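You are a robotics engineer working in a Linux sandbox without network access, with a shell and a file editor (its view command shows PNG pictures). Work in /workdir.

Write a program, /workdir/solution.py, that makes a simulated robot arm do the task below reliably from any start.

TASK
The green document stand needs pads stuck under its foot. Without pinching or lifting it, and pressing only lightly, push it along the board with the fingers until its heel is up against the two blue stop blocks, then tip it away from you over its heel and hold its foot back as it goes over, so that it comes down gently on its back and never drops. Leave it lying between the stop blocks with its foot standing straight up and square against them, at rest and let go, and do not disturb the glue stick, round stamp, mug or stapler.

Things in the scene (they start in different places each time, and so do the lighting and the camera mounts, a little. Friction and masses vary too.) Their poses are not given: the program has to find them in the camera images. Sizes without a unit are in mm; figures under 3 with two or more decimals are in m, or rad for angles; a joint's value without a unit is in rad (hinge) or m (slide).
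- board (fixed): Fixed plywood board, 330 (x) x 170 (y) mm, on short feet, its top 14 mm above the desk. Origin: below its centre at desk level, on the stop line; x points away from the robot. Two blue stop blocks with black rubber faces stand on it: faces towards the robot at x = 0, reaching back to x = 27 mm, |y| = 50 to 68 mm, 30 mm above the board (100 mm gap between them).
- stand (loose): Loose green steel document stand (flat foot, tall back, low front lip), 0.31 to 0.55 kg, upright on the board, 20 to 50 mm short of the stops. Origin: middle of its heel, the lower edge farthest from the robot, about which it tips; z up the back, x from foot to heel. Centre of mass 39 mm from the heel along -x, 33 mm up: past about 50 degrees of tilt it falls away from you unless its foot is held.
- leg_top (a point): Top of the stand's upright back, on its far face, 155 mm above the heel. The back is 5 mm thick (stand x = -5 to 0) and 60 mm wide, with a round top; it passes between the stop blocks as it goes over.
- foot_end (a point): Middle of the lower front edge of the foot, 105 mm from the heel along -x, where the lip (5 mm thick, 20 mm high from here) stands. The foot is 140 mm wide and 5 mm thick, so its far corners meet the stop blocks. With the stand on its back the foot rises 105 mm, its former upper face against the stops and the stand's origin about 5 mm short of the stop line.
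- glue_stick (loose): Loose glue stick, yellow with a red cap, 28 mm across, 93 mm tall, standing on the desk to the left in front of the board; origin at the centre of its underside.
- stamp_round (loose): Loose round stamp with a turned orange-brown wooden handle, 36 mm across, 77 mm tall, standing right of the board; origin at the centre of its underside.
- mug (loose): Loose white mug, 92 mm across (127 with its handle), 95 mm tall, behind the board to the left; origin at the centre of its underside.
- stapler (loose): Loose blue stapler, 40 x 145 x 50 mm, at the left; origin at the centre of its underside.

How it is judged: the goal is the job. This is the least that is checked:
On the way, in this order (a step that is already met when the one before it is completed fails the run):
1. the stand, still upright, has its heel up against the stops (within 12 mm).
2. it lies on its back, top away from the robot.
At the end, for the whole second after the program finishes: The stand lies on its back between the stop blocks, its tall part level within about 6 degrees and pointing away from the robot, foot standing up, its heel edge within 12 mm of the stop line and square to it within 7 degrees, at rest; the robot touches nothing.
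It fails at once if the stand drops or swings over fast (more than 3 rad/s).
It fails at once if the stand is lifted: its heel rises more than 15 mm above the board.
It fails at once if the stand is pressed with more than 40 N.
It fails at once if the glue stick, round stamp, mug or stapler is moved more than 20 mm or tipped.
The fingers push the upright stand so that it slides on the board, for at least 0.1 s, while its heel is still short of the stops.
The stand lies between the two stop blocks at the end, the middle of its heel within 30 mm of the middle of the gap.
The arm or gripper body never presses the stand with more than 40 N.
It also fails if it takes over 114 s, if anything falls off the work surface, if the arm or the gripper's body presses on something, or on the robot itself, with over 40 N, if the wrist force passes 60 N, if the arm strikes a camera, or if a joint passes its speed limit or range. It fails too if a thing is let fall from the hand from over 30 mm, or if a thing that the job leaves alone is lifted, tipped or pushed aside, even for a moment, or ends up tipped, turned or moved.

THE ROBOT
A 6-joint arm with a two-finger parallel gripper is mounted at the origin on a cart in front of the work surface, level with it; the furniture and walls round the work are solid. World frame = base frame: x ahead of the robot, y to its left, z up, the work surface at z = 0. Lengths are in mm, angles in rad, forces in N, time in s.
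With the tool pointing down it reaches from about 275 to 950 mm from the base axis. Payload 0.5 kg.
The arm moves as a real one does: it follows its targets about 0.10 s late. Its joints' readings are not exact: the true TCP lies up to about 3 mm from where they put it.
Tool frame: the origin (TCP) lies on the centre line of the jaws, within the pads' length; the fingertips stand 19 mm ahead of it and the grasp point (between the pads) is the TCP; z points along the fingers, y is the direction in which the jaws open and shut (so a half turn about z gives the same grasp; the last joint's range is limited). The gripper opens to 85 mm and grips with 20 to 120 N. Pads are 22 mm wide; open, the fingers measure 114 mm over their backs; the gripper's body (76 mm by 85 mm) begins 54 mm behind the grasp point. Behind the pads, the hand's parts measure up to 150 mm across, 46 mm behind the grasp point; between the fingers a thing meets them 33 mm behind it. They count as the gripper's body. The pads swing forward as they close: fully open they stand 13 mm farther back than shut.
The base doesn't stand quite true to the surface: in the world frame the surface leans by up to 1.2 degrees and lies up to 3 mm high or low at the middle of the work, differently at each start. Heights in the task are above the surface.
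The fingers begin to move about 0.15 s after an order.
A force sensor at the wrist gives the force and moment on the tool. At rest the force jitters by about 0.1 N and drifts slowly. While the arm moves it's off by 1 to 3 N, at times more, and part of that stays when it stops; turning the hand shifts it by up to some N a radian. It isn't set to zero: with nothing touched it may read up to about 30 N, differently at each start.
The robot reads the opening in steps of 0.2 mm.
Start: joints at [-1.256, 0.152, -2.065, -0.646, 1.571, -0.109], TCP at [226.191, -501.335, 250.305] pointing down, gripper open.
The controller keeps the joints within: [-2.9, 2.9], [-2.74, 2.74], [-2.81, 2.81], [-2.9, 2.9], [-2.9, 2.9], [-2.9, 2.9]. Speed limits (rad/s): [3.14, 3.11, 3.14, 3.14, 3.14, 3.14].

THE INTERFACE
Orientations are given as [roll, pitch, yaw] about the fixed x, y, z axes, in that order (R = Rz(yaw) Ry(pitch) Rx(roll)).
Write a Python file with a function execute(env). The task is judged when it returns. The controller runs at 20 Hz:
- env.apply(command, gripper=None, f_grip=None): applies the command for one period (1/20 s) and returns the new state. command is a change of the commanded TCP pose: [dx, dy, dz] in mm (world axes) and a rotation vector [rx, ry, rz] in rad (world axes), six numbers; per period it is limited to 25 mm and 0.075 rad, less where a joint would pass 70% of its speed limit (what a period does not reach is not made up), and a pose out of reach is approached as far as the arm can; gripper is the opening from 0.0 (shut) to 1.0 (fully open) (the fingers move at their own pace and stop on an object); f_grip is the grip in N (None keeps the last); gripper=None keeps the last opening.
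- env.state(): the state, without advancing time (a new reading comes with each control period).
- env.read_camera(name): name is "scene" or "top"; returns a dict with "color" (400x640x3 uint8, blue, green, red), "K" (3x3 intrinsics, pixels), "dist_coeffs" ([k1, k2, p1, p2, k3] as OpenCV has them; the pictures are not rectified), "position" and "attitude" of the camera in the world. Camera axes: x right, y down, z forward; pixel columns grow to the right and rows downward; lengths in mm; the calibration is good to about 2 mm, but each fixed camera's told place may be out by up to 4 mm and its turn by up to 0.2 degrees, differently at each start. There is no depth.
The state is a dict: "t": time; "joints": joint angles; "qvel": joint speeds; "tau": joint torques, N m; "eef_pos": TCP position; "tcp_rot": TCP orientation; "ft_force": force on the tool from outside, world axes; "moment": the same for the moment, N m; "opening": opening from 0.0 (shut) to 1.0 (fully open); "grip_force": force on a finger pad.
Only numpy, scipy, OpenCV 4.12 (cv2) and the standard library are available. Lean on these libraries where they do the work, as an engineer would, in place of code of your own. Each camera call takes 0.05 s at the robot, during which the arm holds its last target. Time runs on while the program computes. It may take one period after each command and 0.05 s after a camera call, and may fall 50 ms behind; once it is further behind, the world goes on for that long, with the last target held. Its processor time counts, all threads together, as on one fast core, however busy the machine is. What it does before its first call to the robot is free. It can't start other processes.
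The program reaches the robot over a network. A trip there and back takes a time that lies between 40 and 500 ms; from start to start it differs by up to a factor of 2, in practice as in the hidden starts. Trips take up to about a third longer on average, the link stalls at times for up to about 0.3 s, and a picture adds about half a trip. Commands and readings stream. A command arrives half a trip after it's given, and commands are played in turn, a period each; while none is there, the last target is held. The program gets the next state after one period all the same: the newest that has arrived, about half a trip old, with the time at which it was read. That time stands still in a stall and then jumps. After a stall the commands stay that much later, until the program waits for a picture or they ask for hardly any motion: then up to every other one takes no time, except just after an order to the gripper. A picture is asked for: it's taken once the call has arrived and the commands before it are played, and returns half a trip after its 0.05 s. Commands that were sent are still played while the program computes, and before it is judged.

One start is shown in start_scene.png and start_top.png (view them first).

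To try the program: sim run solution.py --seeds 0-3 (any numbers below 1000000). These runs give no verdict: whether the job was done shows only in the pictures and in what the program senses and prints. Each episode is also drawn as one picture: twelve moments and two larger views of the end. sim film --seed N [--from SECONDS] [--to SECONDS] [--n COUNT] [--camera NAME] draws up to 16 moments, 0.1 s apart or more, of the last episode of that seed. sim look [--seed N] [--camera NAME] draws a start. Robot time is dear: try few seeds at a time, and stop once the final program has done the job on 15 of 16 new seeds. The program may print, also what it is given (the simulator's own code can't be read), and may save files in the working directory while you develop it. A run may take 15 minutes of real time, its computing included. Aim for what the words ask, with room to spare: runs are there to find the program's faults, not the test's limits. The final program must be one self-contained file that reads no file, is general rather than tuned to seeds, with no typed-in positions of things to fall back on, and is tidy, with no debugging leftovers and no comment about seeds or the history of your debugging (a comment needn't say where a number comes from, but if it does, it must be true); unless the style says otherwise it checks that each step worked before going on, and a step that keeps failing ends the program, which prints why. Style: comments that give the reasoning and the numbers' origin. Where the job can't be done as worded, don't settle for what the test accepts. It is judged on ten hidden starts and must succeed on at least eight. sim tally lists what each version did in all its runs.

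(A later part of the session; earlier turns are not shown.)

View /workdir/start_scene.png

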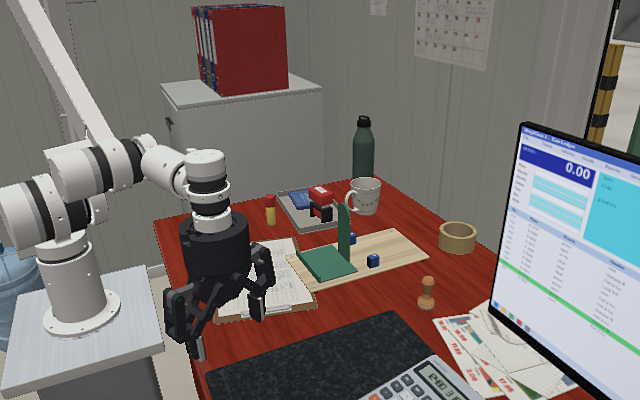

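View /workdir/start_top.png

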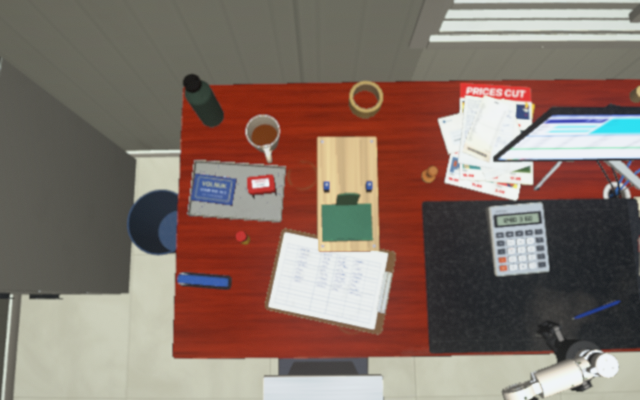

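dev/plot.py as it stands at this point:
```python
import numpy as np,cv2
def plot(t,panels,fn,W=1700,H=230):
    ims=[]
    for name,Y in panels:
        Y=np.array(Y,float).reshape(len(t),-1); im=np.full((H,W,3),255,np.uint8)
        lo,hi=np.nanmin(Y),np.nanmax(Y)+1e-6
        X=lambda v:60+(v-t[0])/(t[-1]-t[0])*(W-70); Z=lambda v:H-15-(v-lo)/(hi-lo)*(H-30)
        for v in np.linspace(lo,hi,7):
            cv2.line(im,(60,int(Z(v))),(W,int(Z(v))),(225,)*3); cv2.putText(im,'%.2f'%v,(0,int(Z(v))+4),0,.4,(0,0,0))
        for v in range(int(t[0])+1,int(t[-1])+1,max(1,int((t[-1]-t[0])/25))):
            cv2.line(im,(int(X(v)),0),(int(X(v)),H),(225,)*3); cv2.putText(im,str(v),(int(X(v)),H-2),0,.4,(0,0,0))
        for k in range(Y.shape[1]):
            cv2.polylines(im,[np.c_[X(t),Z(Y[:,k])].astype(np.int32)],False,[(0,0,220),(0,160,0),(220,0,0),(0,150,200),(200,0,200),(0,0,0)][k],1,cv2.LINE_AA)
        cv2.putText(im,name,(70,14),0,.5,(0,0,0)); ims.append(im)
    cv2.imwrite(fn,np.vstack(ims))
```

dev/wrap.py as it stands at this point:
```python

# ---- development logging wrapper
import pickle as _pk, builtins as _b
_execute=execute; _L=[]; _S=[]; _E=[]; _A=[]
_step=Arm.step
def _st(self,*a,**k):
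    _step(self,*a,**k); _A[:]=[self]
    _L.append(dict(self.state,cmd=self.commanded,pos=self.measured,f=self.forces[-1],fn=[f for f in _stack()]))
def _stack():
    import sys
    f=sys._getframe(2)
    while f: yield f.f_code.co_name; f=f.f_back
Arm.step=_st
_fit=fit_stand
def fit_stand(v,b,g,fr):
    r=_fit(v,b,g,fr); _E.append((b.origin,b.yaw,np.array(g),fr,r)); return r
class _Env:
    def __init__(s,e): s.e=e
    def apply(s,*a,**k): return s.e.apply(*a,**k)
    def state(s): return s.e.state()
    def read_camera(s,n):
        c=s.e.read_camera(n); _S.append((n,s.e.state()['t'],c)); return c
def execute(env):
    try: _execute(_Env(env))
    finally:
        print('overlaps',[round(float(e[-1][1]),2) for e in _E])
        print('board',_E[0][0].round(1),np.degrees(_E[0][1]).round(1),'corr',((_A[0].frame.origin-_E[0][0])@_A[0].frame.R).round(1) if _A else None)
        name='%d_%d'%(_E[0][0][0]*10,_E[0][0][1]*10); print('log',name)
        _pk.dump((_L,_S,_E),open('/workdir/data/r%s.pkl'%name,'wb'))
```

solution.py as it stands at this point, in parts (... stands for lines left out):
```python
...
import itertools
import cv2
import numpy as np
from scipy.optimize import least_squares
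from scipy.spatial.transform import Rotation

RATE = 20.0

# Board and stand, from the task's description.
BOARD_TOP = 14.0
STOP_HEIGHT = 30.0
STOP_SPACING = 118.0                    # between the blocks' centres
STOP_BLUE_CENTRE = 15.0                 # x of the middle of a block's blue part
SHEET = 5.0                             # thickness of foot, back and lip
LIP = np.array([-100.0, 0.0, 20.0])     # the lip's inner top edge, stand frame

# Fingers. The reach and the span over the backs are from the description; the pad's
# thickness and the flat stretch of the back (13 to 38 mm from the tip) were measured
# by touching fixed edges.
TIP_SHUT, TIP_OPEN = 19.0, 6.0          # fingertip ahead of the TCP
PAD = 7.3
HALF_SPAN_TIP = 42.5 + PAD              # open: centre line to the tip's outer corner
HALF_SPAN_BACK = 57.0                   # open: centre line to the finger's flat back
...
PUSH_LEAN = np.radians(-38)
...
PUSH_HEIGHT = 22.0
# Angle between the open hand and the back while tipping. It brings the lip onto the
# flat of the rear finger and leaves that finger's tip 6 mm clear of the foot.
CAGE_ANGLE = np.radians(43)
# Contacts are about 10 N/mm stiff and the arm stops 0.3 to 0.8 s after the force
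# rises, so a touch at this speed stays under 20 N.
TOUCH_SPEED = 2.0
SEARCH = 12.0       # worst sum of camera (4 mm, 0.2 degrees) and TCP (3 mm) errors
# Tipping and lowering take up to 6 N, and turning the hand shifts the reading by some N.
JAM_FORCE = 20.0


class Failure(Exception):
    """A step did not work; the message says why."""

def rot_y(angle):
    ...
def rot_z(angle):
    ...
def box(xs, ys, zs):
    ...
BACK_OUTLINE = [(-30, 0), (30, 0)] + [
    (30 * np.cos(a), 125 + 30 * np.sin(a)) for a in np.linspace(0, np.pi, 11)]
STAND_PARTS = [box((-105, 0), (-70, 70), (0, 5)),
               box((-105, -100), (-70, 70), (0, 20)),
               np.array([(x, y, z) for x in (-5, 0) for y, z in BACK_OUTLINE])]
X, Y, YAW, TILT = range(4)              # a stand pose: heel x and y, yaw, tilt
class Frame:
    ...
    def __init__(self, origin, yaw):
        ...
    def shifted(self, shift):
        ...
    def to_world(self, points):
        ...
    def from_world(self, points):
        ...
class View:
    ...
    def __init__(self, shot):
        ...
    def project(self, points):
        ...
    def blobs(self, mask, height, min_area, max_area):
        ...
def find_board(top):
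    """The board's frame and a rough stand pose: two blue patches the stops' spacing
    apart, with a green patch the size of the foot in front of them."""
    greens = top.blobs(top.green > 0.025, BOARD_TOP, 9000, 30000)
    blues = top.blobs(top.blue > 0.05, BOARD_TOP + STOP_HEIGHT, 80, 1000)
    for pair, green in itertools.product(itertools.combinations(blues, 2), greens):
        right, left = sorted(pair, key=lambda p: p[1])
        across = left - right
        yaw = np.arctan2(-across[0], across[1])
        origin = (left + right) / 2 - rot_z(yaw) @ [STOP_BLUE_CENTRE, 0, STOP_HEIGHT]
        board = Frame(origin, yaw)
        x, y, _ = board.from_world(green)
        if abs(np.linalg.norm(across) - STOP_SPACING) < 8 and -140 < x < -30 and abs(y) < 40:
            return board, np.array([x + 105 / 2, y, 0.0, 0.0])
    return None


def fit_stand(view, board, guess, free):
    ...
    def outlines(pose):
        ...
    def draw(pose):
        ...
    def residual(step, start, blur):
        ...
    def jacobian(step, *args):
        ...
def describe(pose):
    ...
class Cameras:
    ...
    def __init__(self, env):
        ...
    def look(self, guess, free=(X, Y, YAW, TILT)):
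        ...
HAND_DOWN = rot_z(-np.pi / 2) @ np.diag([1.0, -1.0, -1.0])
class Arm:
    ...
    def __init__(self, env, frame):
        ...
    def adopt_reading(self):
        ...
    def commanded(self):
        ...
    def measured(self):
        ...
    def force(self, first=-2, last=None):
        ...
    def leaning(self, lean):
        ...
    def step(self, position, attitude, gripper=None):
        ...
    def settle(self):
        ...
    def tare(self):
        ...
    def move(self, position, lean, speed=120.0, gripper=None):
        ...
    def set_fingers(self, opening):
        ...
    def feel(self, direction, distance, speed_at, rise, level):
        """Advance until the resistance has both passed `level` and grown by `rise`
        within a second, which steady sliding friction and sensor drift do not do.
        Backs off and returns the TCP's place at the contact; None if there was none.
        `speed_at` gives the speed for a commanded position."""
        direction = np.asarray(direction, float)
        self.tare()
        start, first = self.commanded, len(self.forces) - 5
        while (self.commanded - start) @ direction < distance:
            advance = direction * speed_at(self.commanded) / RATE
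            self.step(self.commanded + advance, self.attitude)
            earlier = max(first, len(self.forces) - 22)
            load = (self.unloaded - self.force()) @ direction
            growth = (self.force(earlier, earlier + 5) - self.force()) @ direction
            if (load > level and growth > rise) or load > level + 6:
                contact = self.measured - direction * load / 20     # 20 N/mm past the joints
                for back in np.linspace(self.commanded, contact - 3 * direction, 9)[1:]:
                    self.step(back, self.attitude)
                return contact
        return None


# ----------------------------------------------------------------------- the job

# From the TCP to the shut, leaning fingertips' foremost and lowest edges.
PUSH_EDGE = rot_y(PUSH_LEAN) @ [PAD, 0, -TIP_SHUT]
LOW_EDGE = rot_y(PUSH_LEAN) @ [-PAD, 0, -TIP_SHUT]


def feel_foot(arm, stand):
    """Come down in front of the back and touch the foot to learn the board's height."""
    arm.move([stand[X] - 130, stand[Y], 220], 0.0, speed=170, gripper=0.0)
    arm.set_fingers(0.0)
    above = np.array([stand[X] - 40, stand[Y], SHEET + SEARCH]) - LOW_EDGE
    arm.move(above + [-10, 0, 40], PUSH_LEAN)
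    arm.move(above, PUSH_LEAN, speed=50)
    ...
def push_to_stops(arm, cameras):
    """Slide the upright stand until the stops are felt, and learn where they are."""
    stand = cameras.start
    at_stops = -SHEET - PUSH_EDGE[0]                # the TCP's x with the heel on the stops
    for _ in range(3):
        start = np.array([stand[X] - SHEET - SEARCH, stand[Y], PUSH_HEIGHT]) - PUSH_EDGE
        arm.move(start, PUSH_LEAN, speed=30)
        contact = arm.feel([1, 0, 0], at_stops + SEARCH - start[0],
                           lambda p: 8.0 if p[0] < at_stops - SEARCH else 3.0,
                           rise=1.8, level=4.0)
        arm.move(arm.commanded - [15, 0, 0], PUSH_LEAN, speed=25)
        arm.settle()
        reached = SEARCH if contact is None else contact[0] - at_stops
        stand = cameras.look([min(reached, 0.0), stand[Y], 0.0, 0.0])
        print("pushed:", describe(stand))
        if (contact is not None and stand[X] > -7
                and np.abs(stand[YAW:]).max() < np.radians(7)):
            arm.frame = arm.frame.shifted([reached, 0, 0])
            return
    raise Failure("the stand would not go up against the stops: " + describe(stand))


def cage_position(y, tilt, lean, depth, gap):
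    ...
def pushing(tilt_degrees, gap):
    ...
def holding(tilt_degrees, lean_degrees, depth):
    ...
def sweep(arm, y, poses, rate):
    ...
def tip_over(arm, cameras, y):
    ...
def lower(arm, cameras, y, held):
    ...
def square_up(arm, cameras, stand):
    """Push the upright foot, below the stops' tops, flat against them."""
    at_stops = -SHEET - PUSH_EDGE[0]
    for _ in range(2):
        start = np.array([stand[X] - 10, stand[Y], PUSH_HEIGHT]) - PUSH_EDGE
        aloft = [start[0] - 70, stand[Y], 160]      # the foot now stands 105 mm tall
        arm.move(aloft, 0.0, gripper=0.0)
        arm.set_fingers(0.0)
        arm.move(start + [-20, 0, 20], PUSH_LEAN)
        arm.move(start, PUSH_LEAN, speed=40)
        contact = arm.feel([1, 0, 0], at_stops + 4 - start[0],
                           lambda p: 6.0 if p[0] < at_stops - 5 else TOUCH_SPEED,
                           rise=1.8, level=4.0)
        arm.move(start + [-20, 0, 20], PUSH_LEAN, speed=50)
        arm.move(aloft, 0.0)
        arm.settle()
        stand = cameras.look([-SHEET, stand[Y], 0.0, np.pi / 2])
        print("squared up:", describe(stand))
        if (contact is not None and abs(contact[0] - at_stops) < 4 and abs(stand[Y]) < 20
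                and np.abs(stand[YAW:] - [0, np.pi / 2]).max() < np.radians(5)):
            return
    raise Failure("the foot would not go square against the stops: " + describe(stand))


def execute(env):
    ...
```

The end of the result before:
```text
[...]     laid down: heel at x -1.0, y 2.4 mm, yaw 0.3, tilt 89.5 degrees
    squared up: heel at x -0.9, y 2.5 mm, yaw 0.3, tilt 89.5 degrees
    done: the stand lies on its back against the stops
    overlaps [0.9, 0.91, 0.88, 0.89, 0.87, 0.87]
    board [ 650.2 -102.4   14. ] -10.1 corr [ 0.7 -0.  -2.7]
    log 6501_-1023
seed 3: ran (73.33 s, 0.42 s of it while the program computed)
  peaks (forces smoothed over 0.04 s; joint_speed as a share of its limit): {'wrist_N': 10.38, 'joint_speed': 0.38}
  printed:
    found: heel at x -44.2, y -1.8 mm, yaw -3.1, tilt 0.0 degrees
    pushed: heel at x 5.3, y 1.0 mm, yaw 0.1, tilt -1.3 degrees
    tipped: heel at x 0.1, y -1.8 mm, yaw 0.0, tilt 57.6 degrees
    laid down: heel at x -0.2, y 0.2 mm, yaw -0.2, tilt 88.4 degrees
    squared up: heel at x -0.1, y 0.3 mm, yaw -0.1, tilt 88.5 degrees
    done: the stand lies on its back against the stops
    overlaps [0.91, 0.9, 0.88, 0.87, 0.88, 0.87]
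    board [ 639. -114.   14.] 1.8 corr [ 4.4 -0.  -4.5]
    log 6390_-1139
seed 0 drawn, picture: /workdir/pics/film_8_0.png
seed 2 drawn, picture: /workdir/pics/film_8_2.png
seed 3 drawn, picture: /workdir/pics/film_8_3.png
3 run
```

```bash
cd /workdir; cat > dev/p3.py <<'E'
import sys,pickle; sys.path.insert(0,'dev')
from plot import *
ims=[]
for n in sys.argv[1:]:
    log,sh,E=pickle.load(open('data/r%s.pkl'%n,'rb'))
    L=[l for l in log if 'push_to_stops' in l['fn'] and 'feel' in l['fn']]
    f0=np.mean([l['f'] for l in L[:10]],0); F=np.array([l['f']-f0 for l in L]); S=F[(F[:,0]<-.8)&(F[:,0]>-4)]
    log=[l for l in log if 'sweep' in l['fn']]
    A=lambda k:np.array([l[k] for l in log])
    t=A('t'); f=A('f')-A('f')[-8:].mean(0)
    lo=np.array(['lower' in l['fn'] for l in log]); k=np.flatnonzero(lo&(f[:,0]>.7))[-1]
    print(n,'slide H,V',np.median(S[:,[0,2]],0).round(2),'end H,V',f[k-8:k-1,[0,2]].mean(0).round(2),'release TCP',A('pos')[k].round(1))
    plot(t,[(n+' f',f)],'pics/a.png',H=1400//max(len(sys.argv)-1,4)); ims.append(cv2.imread('pics/a.png'))
cv2.imwrite('pics/a.png',np.vstack(ims))
E
python3 dev/p3.py 6654_-1069 6501_-1023 6390_-1139; python3 -c "
from solution import *
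print(cage_position(0,*holding(90,-20,28)))"
```

View /workdir/pics/a.png

View /workdir/pics/film_8_3.png

```text
6654_-1069 slide H,V [-2.01  1.86] end H,V [2.23 4.99] release TCP [77.3  4.6 97.8]
6501_-1023 slide H,V [-2.44  2.6 ] end H,V [2.   4.76] release TCP [77.3  1.8 97.5]
6390_-1139 slide H,V [-1.46  1.31] end H,V [1.7  3.61] release TCP [76.2 -1.9 98.3]
[76.08692254  0.         98.82191051]
```

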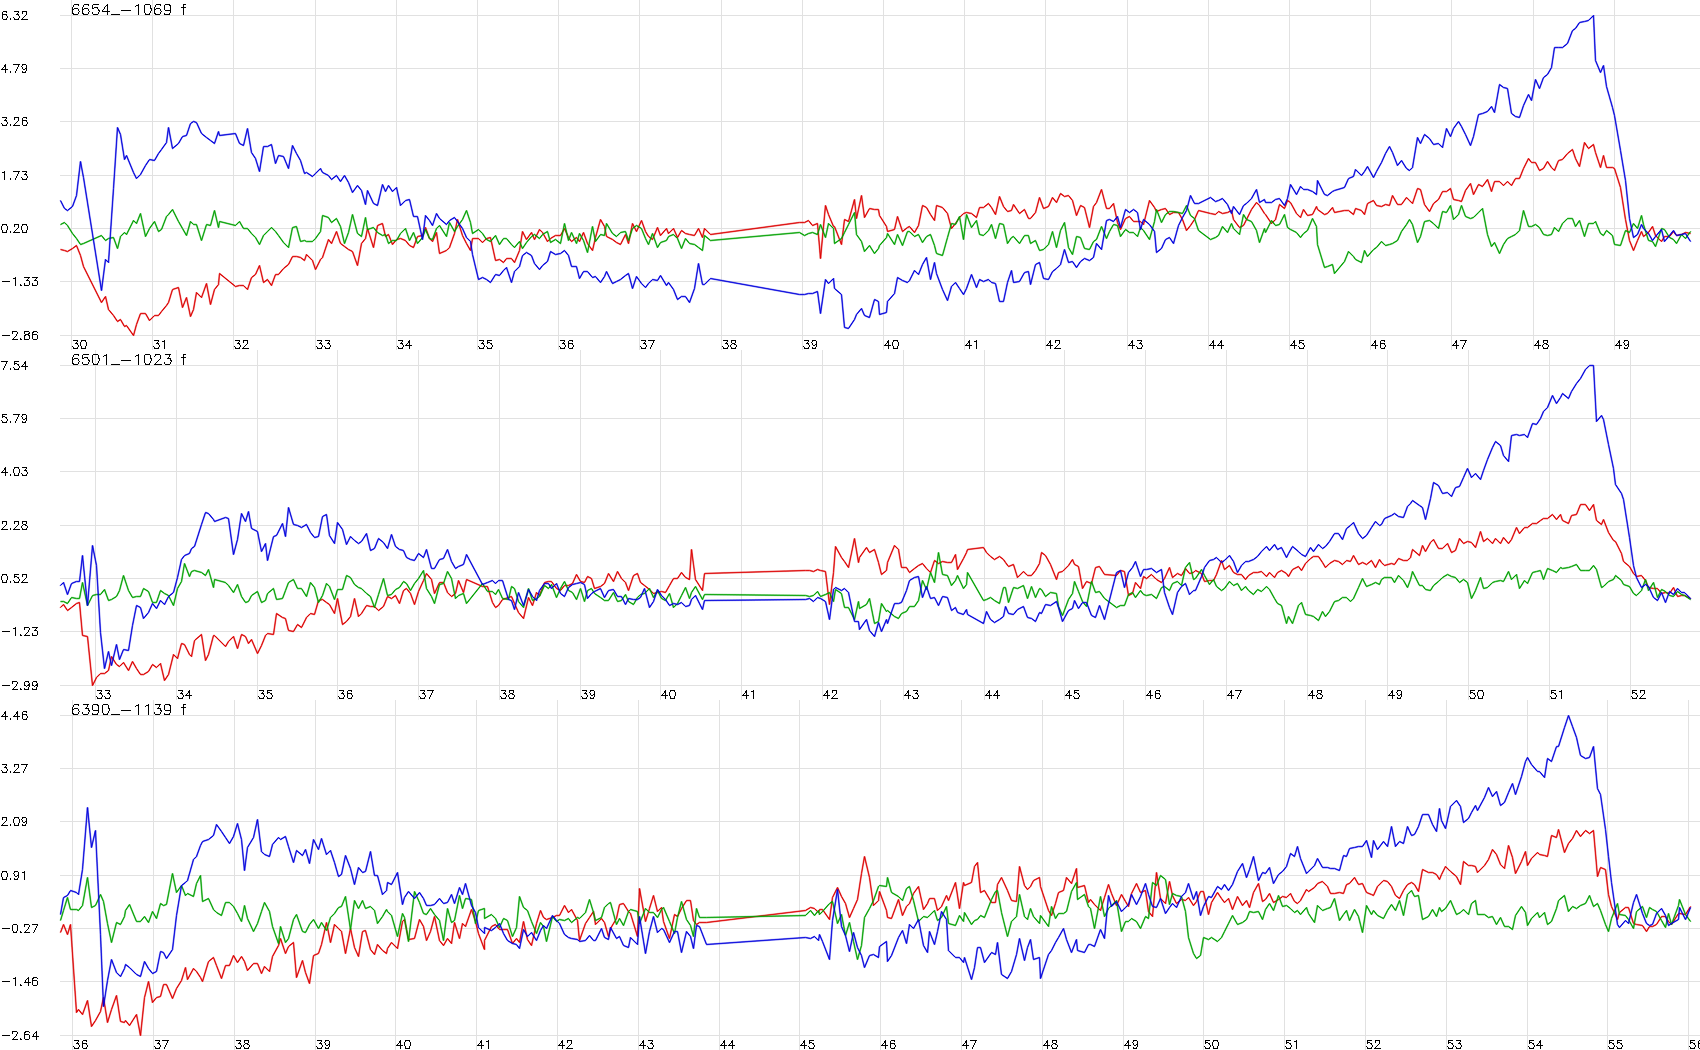

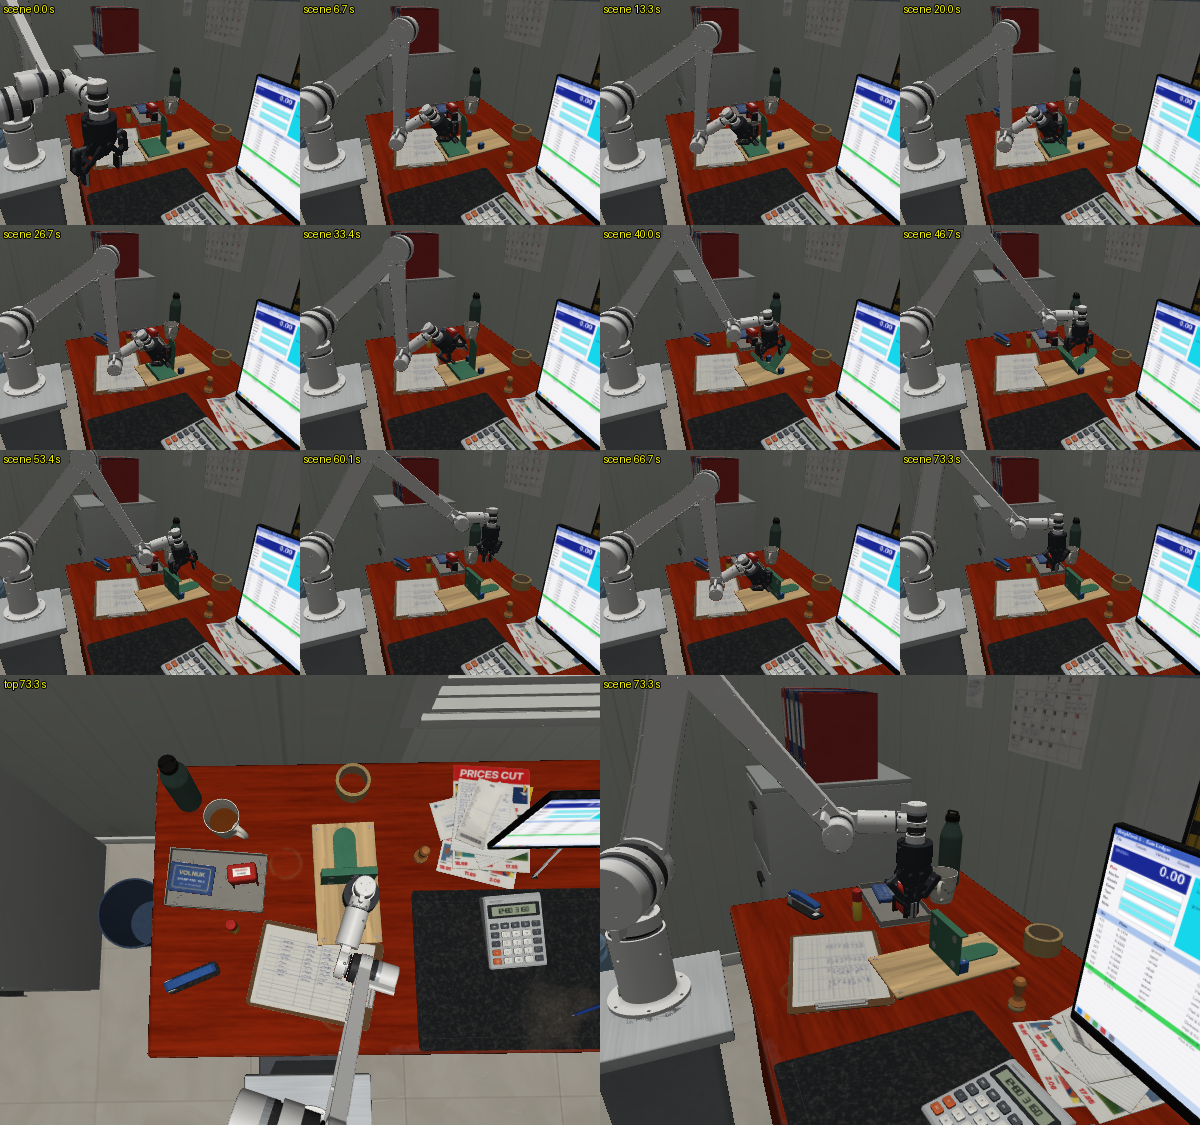

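```bash
cd /workdir; for s in 10 11 12 13 14 15 16 17 18 19 20 21; do sim look --seed $s --camera scene; done | awk '{print $2}' > /tmp/l.txt; python3 - <<'E'
import cv2,numpy as np
T=[]
for f in open('/tmp/l.txt').read().split():
    im=cv2.imread(f); b,g,r=cv2.split(im.astype(np.float32)); gr=(g-np.maximum(r,b))/(b+g+r+30)
    w=im[20:100,330:360].reshape(-1,3).mean(0); c=gr[215:290,280:380]
    print(w.round(),np.median(gr[20:100,330:360]).round(3),np.percentile(c[c>.03],[10,50,90]).round(3))
    T.append(cv2.resize(np.vstack([im[170:320,230:460],np.dstack([np.clip((gr[170:320,230:460]-.005)/.03,0,1)*255]*3).astype(np.uint8)]),None,fx=1.7,fy=1.7))
cv2.imwrite('pics/a.png',np.vstack([np.hstack(T[i:i+4]) for i in (0,4,8)]))
E
```

View /workdir/pics/a.png

```text
[ 99. 103. 102.] 0.003 [0.048 0.059 0.064]
[85. 87. 85.] 0.004 [0.047 0.054 0.059]
[83. 84. 82.] 0.004 [0.051 0.055 0.059]
[100. 101.  98.] 0.003 [0.056 0.059 0.064]
[105. 108. 104.] 0.006 [0.046 0.054 0.059]
[93. 95. 92.] 0.006 [0.042 0.046 0.051]
[81. 81. 80.] 0.004 [0.051 0.057 0.063]
[86. 91. 92.] -0.003 [0.05  0.06  0.065]
[90. 93. 92.] 0.003 [0.05  0.059 0.063]
[96. 98. 96.] 0.009 [0.049 0.055 0.059]
[ 98. 100.  97.] 0.006 [0.05  0.056 0.062]
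[81. 83. 81.] 0.004 [0.06  0.064 0.069]
```

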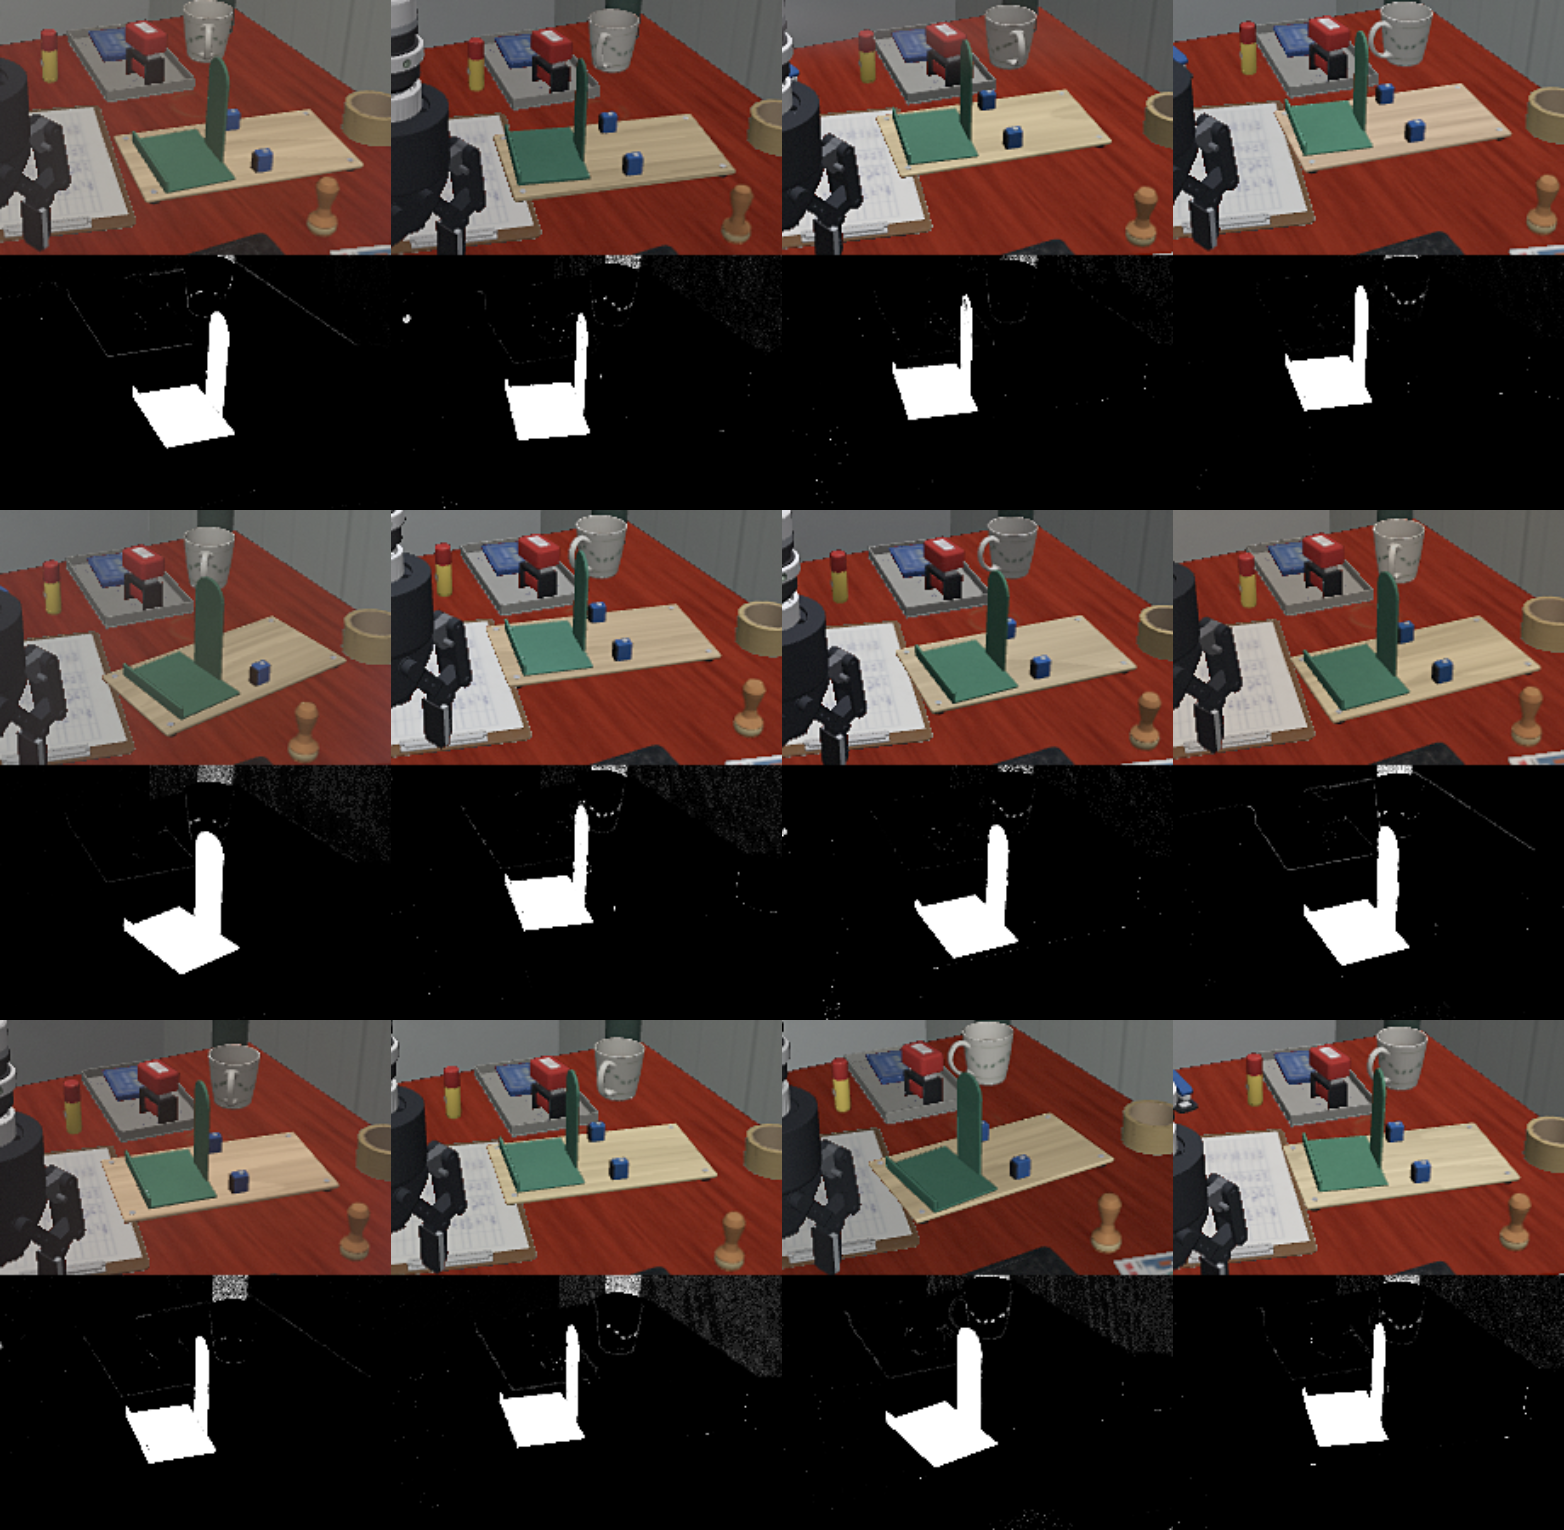

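```bash
cd /workdir; python3 - <<'E'
s=open('solution.py').read()
def rep(a,b):
    global s
    assert s.count(a)==1,a
    s=s.replace(a,b)
rep("STOP_BLUE_CENTRE = 15.0                 # x of the middle of a block's blue part\n","")
rep("# Fingers. The reach","""# x at which a block's blue patch is centred in the top view, checked against touches.
STOP_BLUE_CENTRE = 12.0

# Fingers. The reach""")
rep("< 65)","< 80)")
rep("take up to 6 N","take up to 8 N")
open('solution.py','w').write(s)
E
for s in $(seq 10 25); do sim look --seed $s --camera top; done | awk '{print $2}' > /tmp/l.txt; python3 - <<'E'
import sys,pickle; sys.path.insert(0,'/workdir')
from solution import *
d=pickle.load(open('/workdir/data/p0.pkl','rb'))['top'][0]
for f in open('/tmp/l.txt').read().split():
    v=View(dict(d,color=cv2.imread(f))); r=find_board(v)
    if r is None: print(f,'NONE'); continue
    p,q=fit_stand(v,r[0],r[1],[0,1,2])
    bl=v.blobs(v.blue>.05,44,80,1000); near=[b for b in bl if np.linalg.norm(b[:2]-r[0].origin[:2])<90]
    n,_,st,c=cv2.connectedComponentsWithStats((v.blue>.05).astype(np.uint8)); px=v.project(np.array(near))
    print(describe(p),round(q,2),len(near),round(np.linalg.norm(near[0]-near[1]),1),[int(st[np.linalg.norm(c-x,axis=1).argmin(),4]) for x in px], round(np.degrees(r[0].yaw),1))
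# occlusion robustness: no hidden mask at all
for n in ('6654_-1069','6501_-1023','6390_-1139'):
    log,sh,E=pickle.load(open('/workdir/data/r%s.pkl'%n,'rb'))
    for (nm,t,c),(o,yaw,g,fr,(p,q)) in list(zip(sh,E))[2:5]:
        v=View(c); a=fit_stand(v,Frame(o,yaw),g,fr); v.hidden[:]=False; b=fit_stand(v,Frame(o,yaw),g,fr)
        print(describe(a[0]),round(a[1],2),'|',describe(b[0]),round(b[1],2))
E
```

```text
heel at x -32.5, y -5.6 mm, yaw 3.1, tilt 0.0 degrees 0.87 2 113.8 [41, 38] -7.7
heel at x -44.4, y 5.9 mm, yaw -3.3, tilt 0.0 degrees 0.92 2 115.8 [46, 51] -12.5
heel at x -36.0, y -3.8 mm, yaw -3.5, tilt 0.0 degrees 0.9 2 113.5 [40, 38] -10.2
heel at x -47.1, y 6.6 mm, yaw -4.2, tilt 0.0 degrees 0.92 2 117.4 [42, 41] -5.5
heel at x -30.2, y -0.5 mm, yaw 2.8, tilt 0.0 degrees 0.91 2 116.5 [51, 50] 6.8
heel at x -33.5, y -4.6 mm, yaw -1.5, tilt 0.0 degrees 0.9 2 116.7 [43, 41] -10.6
heel at x -30.1, y -7.1 mm, yaw 2.8, tilt 0.0 degrees 0.91 2 114.6 [47, 53] -3.9
heel at x -44.3, y -1.8 mm, yaw 1.7, tilt 0.0 degrees 0.89 2 116.6 [47, 46] -2.9
heel at x -19.1, y 1.4 mm, yaw 1.0, tilt 0.0 degrees 0.87 2 113.8 [38, 34] -14.1
heel at x -37.4, y 3.5 mm, yaw 0.7, tilt 0.0 degrees 0.89 2 114.2 [38, 39] -9.8
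heel at x -35.9, y -6.9 mm, yaw 5.0, tilt 0.0 degrees 0.9 2 114.3 [39, 41] -0.0
heel at x -29.0, y 6.6 mm, yaw -3.4, tilt 0.0 degrees 0.88 2 114.2 [42, 42] -11.9
heel at x -33.9, y 6.1 mm, yaw 3.2, tilt 0.0 degrees 0.9 2 114.0 [47, 41] 1.9
heel at x -28.1, y 4.0 mm, yaw -2.8, tilt 0.0 degrees 0.89 2 113.9 [38, 38] -11.6
heel at x -33.3, y 0.4 mm, yaw -3.3, tilt 0.0 degrees 0.92 2 116.4 [49, 48] -1.2
heel at x -47.5, y -5.1 mm, yaw 2.7, tilt 0.0 degrees 0.89 2 114.3 [44, 45] -5.2
heel at x 2.5, y 2.7 mm, yaw 0.0, tilt 0.8 degrees 0.92 | heel at x 1.7, y -2.5 mm, yaw 1.2, tilt 0.1 degrees 0.76
heel at x -0.3, y 4.6 mm, yaw 0.0, tilt 58.3 degrees 0.92 | heel at x -0.7, y 4.6 mm, yaw 0.0, tilt 58.7 degrees 0.85
heel at x -1.0, y 4.4 mm, yaw -0.3, tilt 90.2 degrees 0.89 | heel at x -0.8, y 7.0 mm, yaw -0.6, tilt 90.5 degrees 0.86
heel at x 3.5, y 2.1 mm, yaw 0.5, tilt 0.1 degrees 0.9 | heel at x 3.0, y -2.5 mm, yaw 1.2, tilt -0.4 degrees 0.76
heel at x 0.0, y 2.1 mm, yaw 0.0, tilt 57.8 degrees 0.9 | heel at x -0.1, y 2.1 mm, yaw 0.0, tilt 58.1 degrees 0.85
heel at x -1.0, y 2.7 mm, yaw 0.5, tilt 89.7 degrees 0.88 | heel at x -0.6, y 4.2 mm, yaw 0.2, tilt 89.8 degrees 0.84
heel at x 5.5, y 0.9 mm, yaw 0.1, tilt -1.3 degrees 0.9 | heel at x 4.1, y -1.6 mm, yaw 1.7, tilt -1.5 degrees 0.72
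heel at x 0.1, y -1.8 mm, yaw 0.0, tilt 57.6 degrees 0.88 | heel at x -0.2, y -1.8 mm, yaw 0.0, tilt 58.7 degrees 0.77
heel at x -0.2, y 0.3 mm, yaw -0.1, tilt 88.5 degrees 0.91 | heel at x 0.2, y 1.2 mm, yaw -0.3, tilt 88.5 degrees 0.85
```

```bash
cd /workdir; python3 - <<'E'
s=open('solution.py').read()
def rep(a,b):
    global s
    assert s.count(a)==1,a
    s=s.replace(a,b)
rep("STOP_SPACING) < 8 and","STOP_SPACING) < 12 and")
rep('''contact = self.measured - direction * load / 20     # 20 N/mm past the joints
''','''# Take off the give that the joint readings don't show, roughly 20 N/mm.
                contact = self.measured - direction * load / 20
''')
rep('''within a second, which steady sliding friction and sensor drift do not do.
        Backs off''','''within a second, which steady sliding friction and sensor drift do not do, or
        until it is 6 N above `level` however slowly it got there.
        Backs off''')
rep("""LOW_EDGE = rot_y(PUSH_LEAN) @ [-PAD, 0, -TIP_SHUT]
""","""LOW_EDGE = rot_y(PUSH_LEAN) @ [-PAD, 0, -TIP_SHUT]
# The TCP's x when the sheet it pushes, upright back or raised foot, is on the stop line.
AT_STOPS = -SHEET - PUSH_EDGE[0]
""")
rep("    at_stops = -SHEET - PUSH_EDGE[0]                # the TCP's x with the heel on the stops\n","")
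rep("    at_stops = -SHEET - PUSH_EDGE[0]\n","")
s=s.replace("at_stops","AT_STOPS")
open('solution.py','w').write(s)
E
sed -n 1,62p solution.py; sed -n '/- moving/,$p' solution.py; awk 'length>96' solution.py
```

```text
"""Slide the document stand up to its stops and lay it gently on its back.

1. The cameras find the stops and the stand to within several mm.
2. The shut fingers feel for the top of the foot, then push low on the back until
   the heel is felt to meet the stops. These two touches place the tipping axis in
   the arm's own coordinates, free of the camera and joint-reading errors.
3. The open hand goes into the inside of the stand's L and turns with it about the
   heel. The front finger pushes the back; past the balance point the lip of the
   foot settles onto the outside of the rear finger, which lowers the stand.
   Nothing is ever between the jaws.
4. The shut fingers nudge the upright foot square against the stops.

Units are mm, rad, N and s. Unless it says otherwise, a position is in the board
frame: origin on the board's top in the middle of the stop line, x away from the
robot, z up. A tilt (stand) or lean (hand) is positive away from the robot.
"""
import itertools

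import cv2
import numpy as np
from scipy.optimize import least_squares
from scipy.spatial.transform import Rotation

RATE = 20.0

# Board and stand, from the task's description.
BOARD_TOP = 14.0
STOP_HEIGHT = 30.0
STOP_SPACING = 118.0                    # between the blocks' centres
SHEET = 5.0                             # thickness of foot, back and lip
LIP = np.array([-100.0, 0.0, 20.0])     # the lip's inner top edge, stand frame

# x at which a block's blue patch is centred in the top view, checked against touches.
STOP_BLUE_CENTRE = 12.0

# Fingers. The reach and the span over the backs are from the description; the pad's
# thickness and the flat stretch of the back (13 to 38 mm from the tip) were measured
# by touching fixed edges.
TIP_SHUT, TIP_OPEN = 19.0, 6.0          # fingertip ahead of the TCP
PAD = 7.3
HALF_SPAN_TIP = 42.5 + PAD              # open: centre line to the tip's outer corner
HALF_SPAN_BACK = 57.0                   # open: centre line to the finger's flat back

# The shut hand widens at about 31 degrees from its tip, so this lean keeps the
# knuckles clear of an upright face and still above the lip.
PUSH_LEAN = np.radians(-38)
# At this height tipping takes 39/22 of the weight (5 N or more), well above sliding
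# friction: the stand slides, and on the stops it yields instead of jamming.
PUSH_HEIGHT = 22.0
# Angle between the open hand and the back while tipping. It brings the lip onto the
# flat of the rear finger and leaves that finger's tip 6 mm clear of the foot.
CAGE_ANGLE = np.radians(43)
# Contacts are about 10 N/mm stiff and the arm stops 0.3 to 0.8 s after the force
# rises, so a touch at this speed stays under 20 N.
TOUCH_SPEED = 2.0
SEARCH = 12.0       # worst sum of camera (4 mm, 0.2 degrees) and TCP (3 mm) errors
# Tipping and lowering take up to 8 N, and turning the hand shifts the reading by some N.
JAM_FORCE = 20.0


class Failure(Exception):
    """A step did not work; the message says why."""
# ------------------------------------------------------------------------ moving

# Fingers down, the jaws opening along the frame's x axis.
HAND_DOWN = rot_z(-np.pi / 2) @ np.diag([1.0, -1.0, -1.0])


class Arm:
    """Streams TCP poses given in `frame`, and keeps the readings that come back."""

    def __init__(self, env, frame):
        self.env, self.frame = env, frame
        self.state = env.state()
        self.forces, self.unloaded = [], None
        self.adopt_reading()
        self.settle()
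        self.adopt_reading()

    def adopt_reading(self):
        """Commands are increments, so their sum needs a start: the pose at rest."""
        self.target = np.array(self.state["eef_pos"], float)
        self.attitude = Rotation.from_euler("xyz", self.state["tcp_rot"])

    @property
    def commanded(self):
        return self.frame.from_world(self.target)

    @property
    def measured(self):
        return self.frame.from_world(self.state["eef_pos"])

    def force(self, first=-2, last=None):
        """Mean force over a slice of the readings so far."""
        return np.mean(self.forces[first:last], axis=0)

    def leaning(self, lean):
        return Rotation.from_matrix(self.frame.R @ rot_y(lean) @ HAND_DOWN)

    def step(self, position, attitude, gripper=None):
        target = self.frame.to_world(position)
        turn = (attitude * self.attitude.inv()).as_rotvec()
        read_at = self.state["t"]
        self.state = self.env.apply(np.r_[target - self.target, turn], gripper, 20.0)
        self.target, self.attitude = target, attitude
        if self.state["t"] > read_at or not self.forces:    # a stall repeats old readings
            self.forces.append(np.asarray(self.state["ft_force"]) @ self.frame.R)

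    def settle(self):
        """Hold until six new readings in a row show the arm at rest on its target."""
        trail = []
        for _ in range(int(4 * RATE)):
            count = len(self.forces)
            self.step(self.commanded, self.attitude)
            if len(self.forces) > count:
                trail = trail[-5:] + [self.measured]
            if (len(trail) == 6 and np.ptp(trail, axis=0).max() < 0.3
                    and np.linalg.norm(self.measured - self.commanded) < 4):
                return
        raise Failure("the arm does not come to rest on its target")

    def tare(self):
        self.settle()
        self.unloaded = self.force(-5)

    def move(self, position, lean, speed=120.0, gripper=None):
        """A straight, eased move; it peaks at 1.5 times `speed` and at 0.5 rad/s,
        well inside the controller's limits, so that no increment is cut short."""
        start, attitude = self.commanded, self.attitude
        shift = np.asarray(position, float) - start
        turn = (self.leaning(lean) * attitude.inv()).as_rotvec()
        seconds = max(np.linalg.norm(shift) / speed, np.linalg.norm(turn) * 3, 0.4)
        for u in np.linspace(0, 1, int(seconds * RATE) + 1)[1:]:
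            eased = u * u * (3 - 2 * u)
            self.step(start + eased * shift, Rotation.from_rotvec(eased * turn) * attitude,
                      gripper)

    def set_fingers(self, opening):
        for _ in range(int(3 * RATE)):
            self.step(self.commanded, self.attitude, opening)
            if abs(self.state["opening"] - opening) < 0.02:
                return
        raise Failure("the fingers do not reach the opening %.0f" % opening)

    def feel(self, direction, distance, speed_at, rise, level):
        """Advance until the resistance has both passed `level` and grown by `rise`
        within a second, which steady sliding friction and sensor drift do not do, or
        until it is 6 N above `level` however slowly it got there.
        Backs off and returns the TCP's place at the contact; None if there was none.
        `speed_at` gives the speed for a commanded position."""
        direction = np.asarray(direction, float)
        self.tare()
        start, first = self.commanded, len(self.forces) - 5
        while (self.commanded - start) @ direction < distance:
            advance = direction * speed_at(self.commanded) / RATE
            self.step(self.commanded + advance, self.attitude)
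            earlier = max(first, len(self.forces) - 22)
            load = (self.unloaded - self.force()) @ direction
            growth = (self.force(earlier, earlier + 5) - self.force()) @ direction
            if (load > level and growth > rise) or load > level + 6:
                # Take off the give that the joint readings don't show, roughly 20 N/mm.
                contact = self.measured - direction * load / 20
                for back in np.linspace(self.commanded, contact - 3 * direction, 9)[1:]:
                    self.step(back, self.attitude)
                return contact
        return None


# ----------------------------------------------------------------------- the job

# From the TCP to the shut, leaning fingertips' foremost and lowest edges.
PUSH_EDGE = rot_y(PUSH_LEAN) @ [PAD, 0, -TIP_SHUT]
LOW_EDGE = rot_y(PUSH_LEAN) @ [-PAD, 0, -TIP_SHUT]
# The TCP's x when the sheet it pushes, upright back or raised foot, is on the stop line.
AT_STOPS = -SHEET - PUSH_EDGE[0]


def feel_foot(arm, stand):
    """Come down in front of the back and touch the foot to learn the board's height."""
    arm.move([stand[X] - 130, stand[Y], 220], 0.0, speed=170, gripper=0.0)
    arm.set_fingers(0.0)
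    above = np.array([stand[X] - 40, stand[Y], SHEET + SEARCH]) - LOW_EDGE
    arm.move(above + [-10, 0, 40], PUSH_LEAN)
    arm.move(above, PUSH_LEAN, speed=50)
    contact = arm.feel([0, 0, -1], 2 * SEARCH, lambda _: TOUCH_SPEED, rise=1.5, level=1.5)
    if contact is None:
        raise Failure("the fingers did not find the top of the foot")
    arm.frame = arm.frame.shifted([0, 0, contact[2] + LOW_EDGE[2] - SHEET])


def push_to_stops(arm, cameras):
    """Slide the upright stand until the stops are felt, and learn where they are."""
    stand = cameras.start
    for _ in range(3):
        start = np.array([stand[X] - SHEET - SEARCH, stand[Y], PUSH_HEIGHT]) - PUSH_EDGE
        arm.move(start, PUSH_LEAN, speed=30)
        contact = arm.feel([1, 0, 0], AT_STOPS + SEARCH - start[0],
                           lambda p: 8.0 if p[0] < AT_STOPS - SEARCH else 3.0,
                           rise=1.8, level=4.0)
        arm.move(arm.commanded - [15, 0, 0], PUSH_LEAN, speed=25)
        arm.settle()
        reached = SEARCH if contact is None else contact[0] - AT_STOPS
        stand = cameras.look([min(reached, 0.0), stand[Y], 0.0, 0.0])
        print("pushed:", describe(stand))
        if (contact is not None and stand[X] > -7
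                and np.abs(stand[YAW:]).max() < np.radians(7)):
            arm.frame = arm.frame.shifted([reached, 0, 0])
            return
    raise Failure("the stand would not go up against the stops: " + describe(stand))


def cage_position(y, tilt, lean, depth, gap):
    """The TCP's place that puts the lip `gap` behind the rear finger and `depth` up
    from its tip. The foot's upper corners bear on the stops, so the heel backs away
    by up to the foot's thickness as the stand turns."""
    lip = rot_y(tilt) @ LIP + [-SHEET * np.sin(min(tilt, np.pi / 2)), y, 0]
    return lip + rot_y(lean) @ [HALF_SPAN_BACK + gap, 0, TIP_OPEN - depth]


def pushing(tilt_degrees, gap):
    """(tilt, lean, depth, gap) with the front fingertip on the stand's back."""
    tilt = np.radians(tilt_degrees)
    across = HALF_SPAN_TIP + HALF_SPAN_BACK + gap
    depth = (-SHEET - LIP[0] - across * np.cos(CAGE_ANGLE)) / np.sin(CAGE_ANGLE)
    return np.array([tilt, tilt - CAGE_ANGLE, depth, gap])


def holding(tilt_degrees, lean_degrees, depth):
    """(tilt, lean, depth, gap) with the lip on the rear finger."""
    return np.array([np.radians(tilt_degrees), np.radians(lean_degrees), depth, 0.0])


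def sweep(arm, y, poses, rate):
    """Follow the stand through (tilt, lean, depth, gap) poses, tilting it at `rate`
    or slower where the hand would otherwise turn faster than 0.15 rad/s."""
    for start, end in zip(poses, poses[1:]):
        seconds = max((end[0] - start[0]) / rate, abs(end[1] - start[1]) / 0.15)
        for pose in np.linspace(start, end, int(seconds * RATE) + 1)[1:]:
            arm.step(cage_position(y, *pose), arm.leaning(pose[1]))
            load = np.linalg.norm(arm.force() - arm.unloaded)
            if load > JAM_FORCE:
                raise Failure("the stand jams at a tilt of %.0f degrees (%.0f N)"
                              % (np.degrees(pose[0]), load))


def tip_over(arm, cameras, y):
    """Tilt the stand past its balance point, onto the rear finger. Returns the
    (tilt, lean, depth, gap) reached."""
    # The hand enters with room to spare, since the joints stick for up to 5 mm when
    # they reverse. Before the balance point at 50 degrees the gap narrows to 3 mm,
    # so the stand swings freely through only about 2 degrees.
    entry, held = pushing(0, 10.0), pushing(42, 3.0)
    inside = cage_position(y, *entry) - [4, 0, 0]
    arm.move(inside + rot_y(-CAGE_ANGLE) @ [0, 0, 35], -CAGE_ANGLE, speed=60)
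    arm.set_fingers(1.0)
    arm.move(inside, -CAGE_ANGLE, speed=30)
    arm.tare()
    arm.move(cage_position(y, *entry), -CAGE_ANGLE, speed=8)
    sweep(arm, y, [entry, held], 0.15)
    for tilt in (55, 58, 61):
        previous, held = held, pushing(tilt, 3.0)
        sweep(arm, y, [previous, held], 0.07)
        arm.settle()
        stand = cameras.look([-SHEET * np.sin(held[0]), y, 0.0, held[0]], [X, TILT])
        print("tipped:", describe(stand))
        if np.radians(54) < stand[TILT] < np.radians(70):
            return held
    raise Failure("the stand does not come to rest on the rear finger: " + describe(stand))


def lower(arm, cameras, y, held):
    """Let the stand down onto its back with the lip resting on the rear finger."""
    # Holding the foot back drags the heel towards the robot with up to a third of the
    # weight, about all that the board's friction can bear. So, while the load is
    # still small, the hand leans back; then the finger slides down past the lip, on
    # a path along which the joints keep their direction. Lean and finger friction
    # both press the heel onto the board.
    poses = [held,
             holding(np.degrees(held[0]) + 5, 0, 25.0),
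             holding(np.degrees(held[0]) + 8, -20, 18.0),
             holding(90, -20, 28.0),
             holding(97, -20, 28.0)]                # runs on, to leave the lip for sure
    sweep(arm, y, poses, 0.08)
    arm.move(arm.commanded + [15, 0, 10], poses[-1][1], speed=30)
    arm.move(arm.commanded + [0, 0, 70], 0.0)
    arm.settle()
    stand = cameras.look([-SHEET, y, 0.0, np.pi / 2])
    print("laid down:", describe(stand))
    if abs(stand[TILT] - np.pi / 2) > np.radians(6):
        raise Failure("the stand is not lying on its back: " + describe(stand))
    return stand


def square_up(arm, cameras, stand):
    """Push the upright foot, below the stops' tops, flat against them."""
    for _ in range(2):
        start = np.array([stand[X] - 10, stand[Y], PUSH_HEIGHT]) - PUSH_EDGE
        aloft = [start[0] - 70, stand[Y], 160]      # the foot now stands 105 mm tall
        arm.move(aloft, 0.0, gripper=0.0)
        arm.set_fingers(0.0)
        arm.move(start + [-20, 0, 20], PUSH_LEAN)
        arm.move(start, PUSH_LEAN, speed=40)
        contact = arm.feel([1, 0, 0], AT_STOPS + 4 - start[0],
                           lambda p: 6.0 if p[0] < AT_STOPS - 5 else TOUCH_SPEED,
                           rise=1.8, level=4.0)
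        arm.move(start + [-20, 0, 20], PUSH_LEAN, speed=50)
        arm.move(aloft, 0.0)
        arm.settle()
        stand = cameras.look([-SHEET, stand[Y], 0.0, np.pi / 2])
        print("squared up:", describe(stand))
        if (contact is not None and abs(contact[0] - AT_STOPS) < 4 and abs(stand[Y]) < 20
                and np.abs(stand[YAW:] - [0, np.pi / 2]).max() < np.radians(5)):
            return
    raise Failure("the foot would not go square against the stops: " + describe(stand))


def execute(env):
    try:
        cameras = Cameras(env)
        print("found:", describe(cameras.start))
        arm = Arm(env, cameras.board)
        feel_foot(arm, cameras.start)
        push_to_stops(arm, cameras)
        y = cameras.start[Y]            # the push is straight, and the top view gives y best
        held = tip_over(arm, cameras, y)
        stand = lower(arm, cameras, y, held)
        square_up(arm, cameras, stand)
        print("done: the stand lies on its back against the stops")
    except Failure as failure:
        print("stopped:", failure)
```

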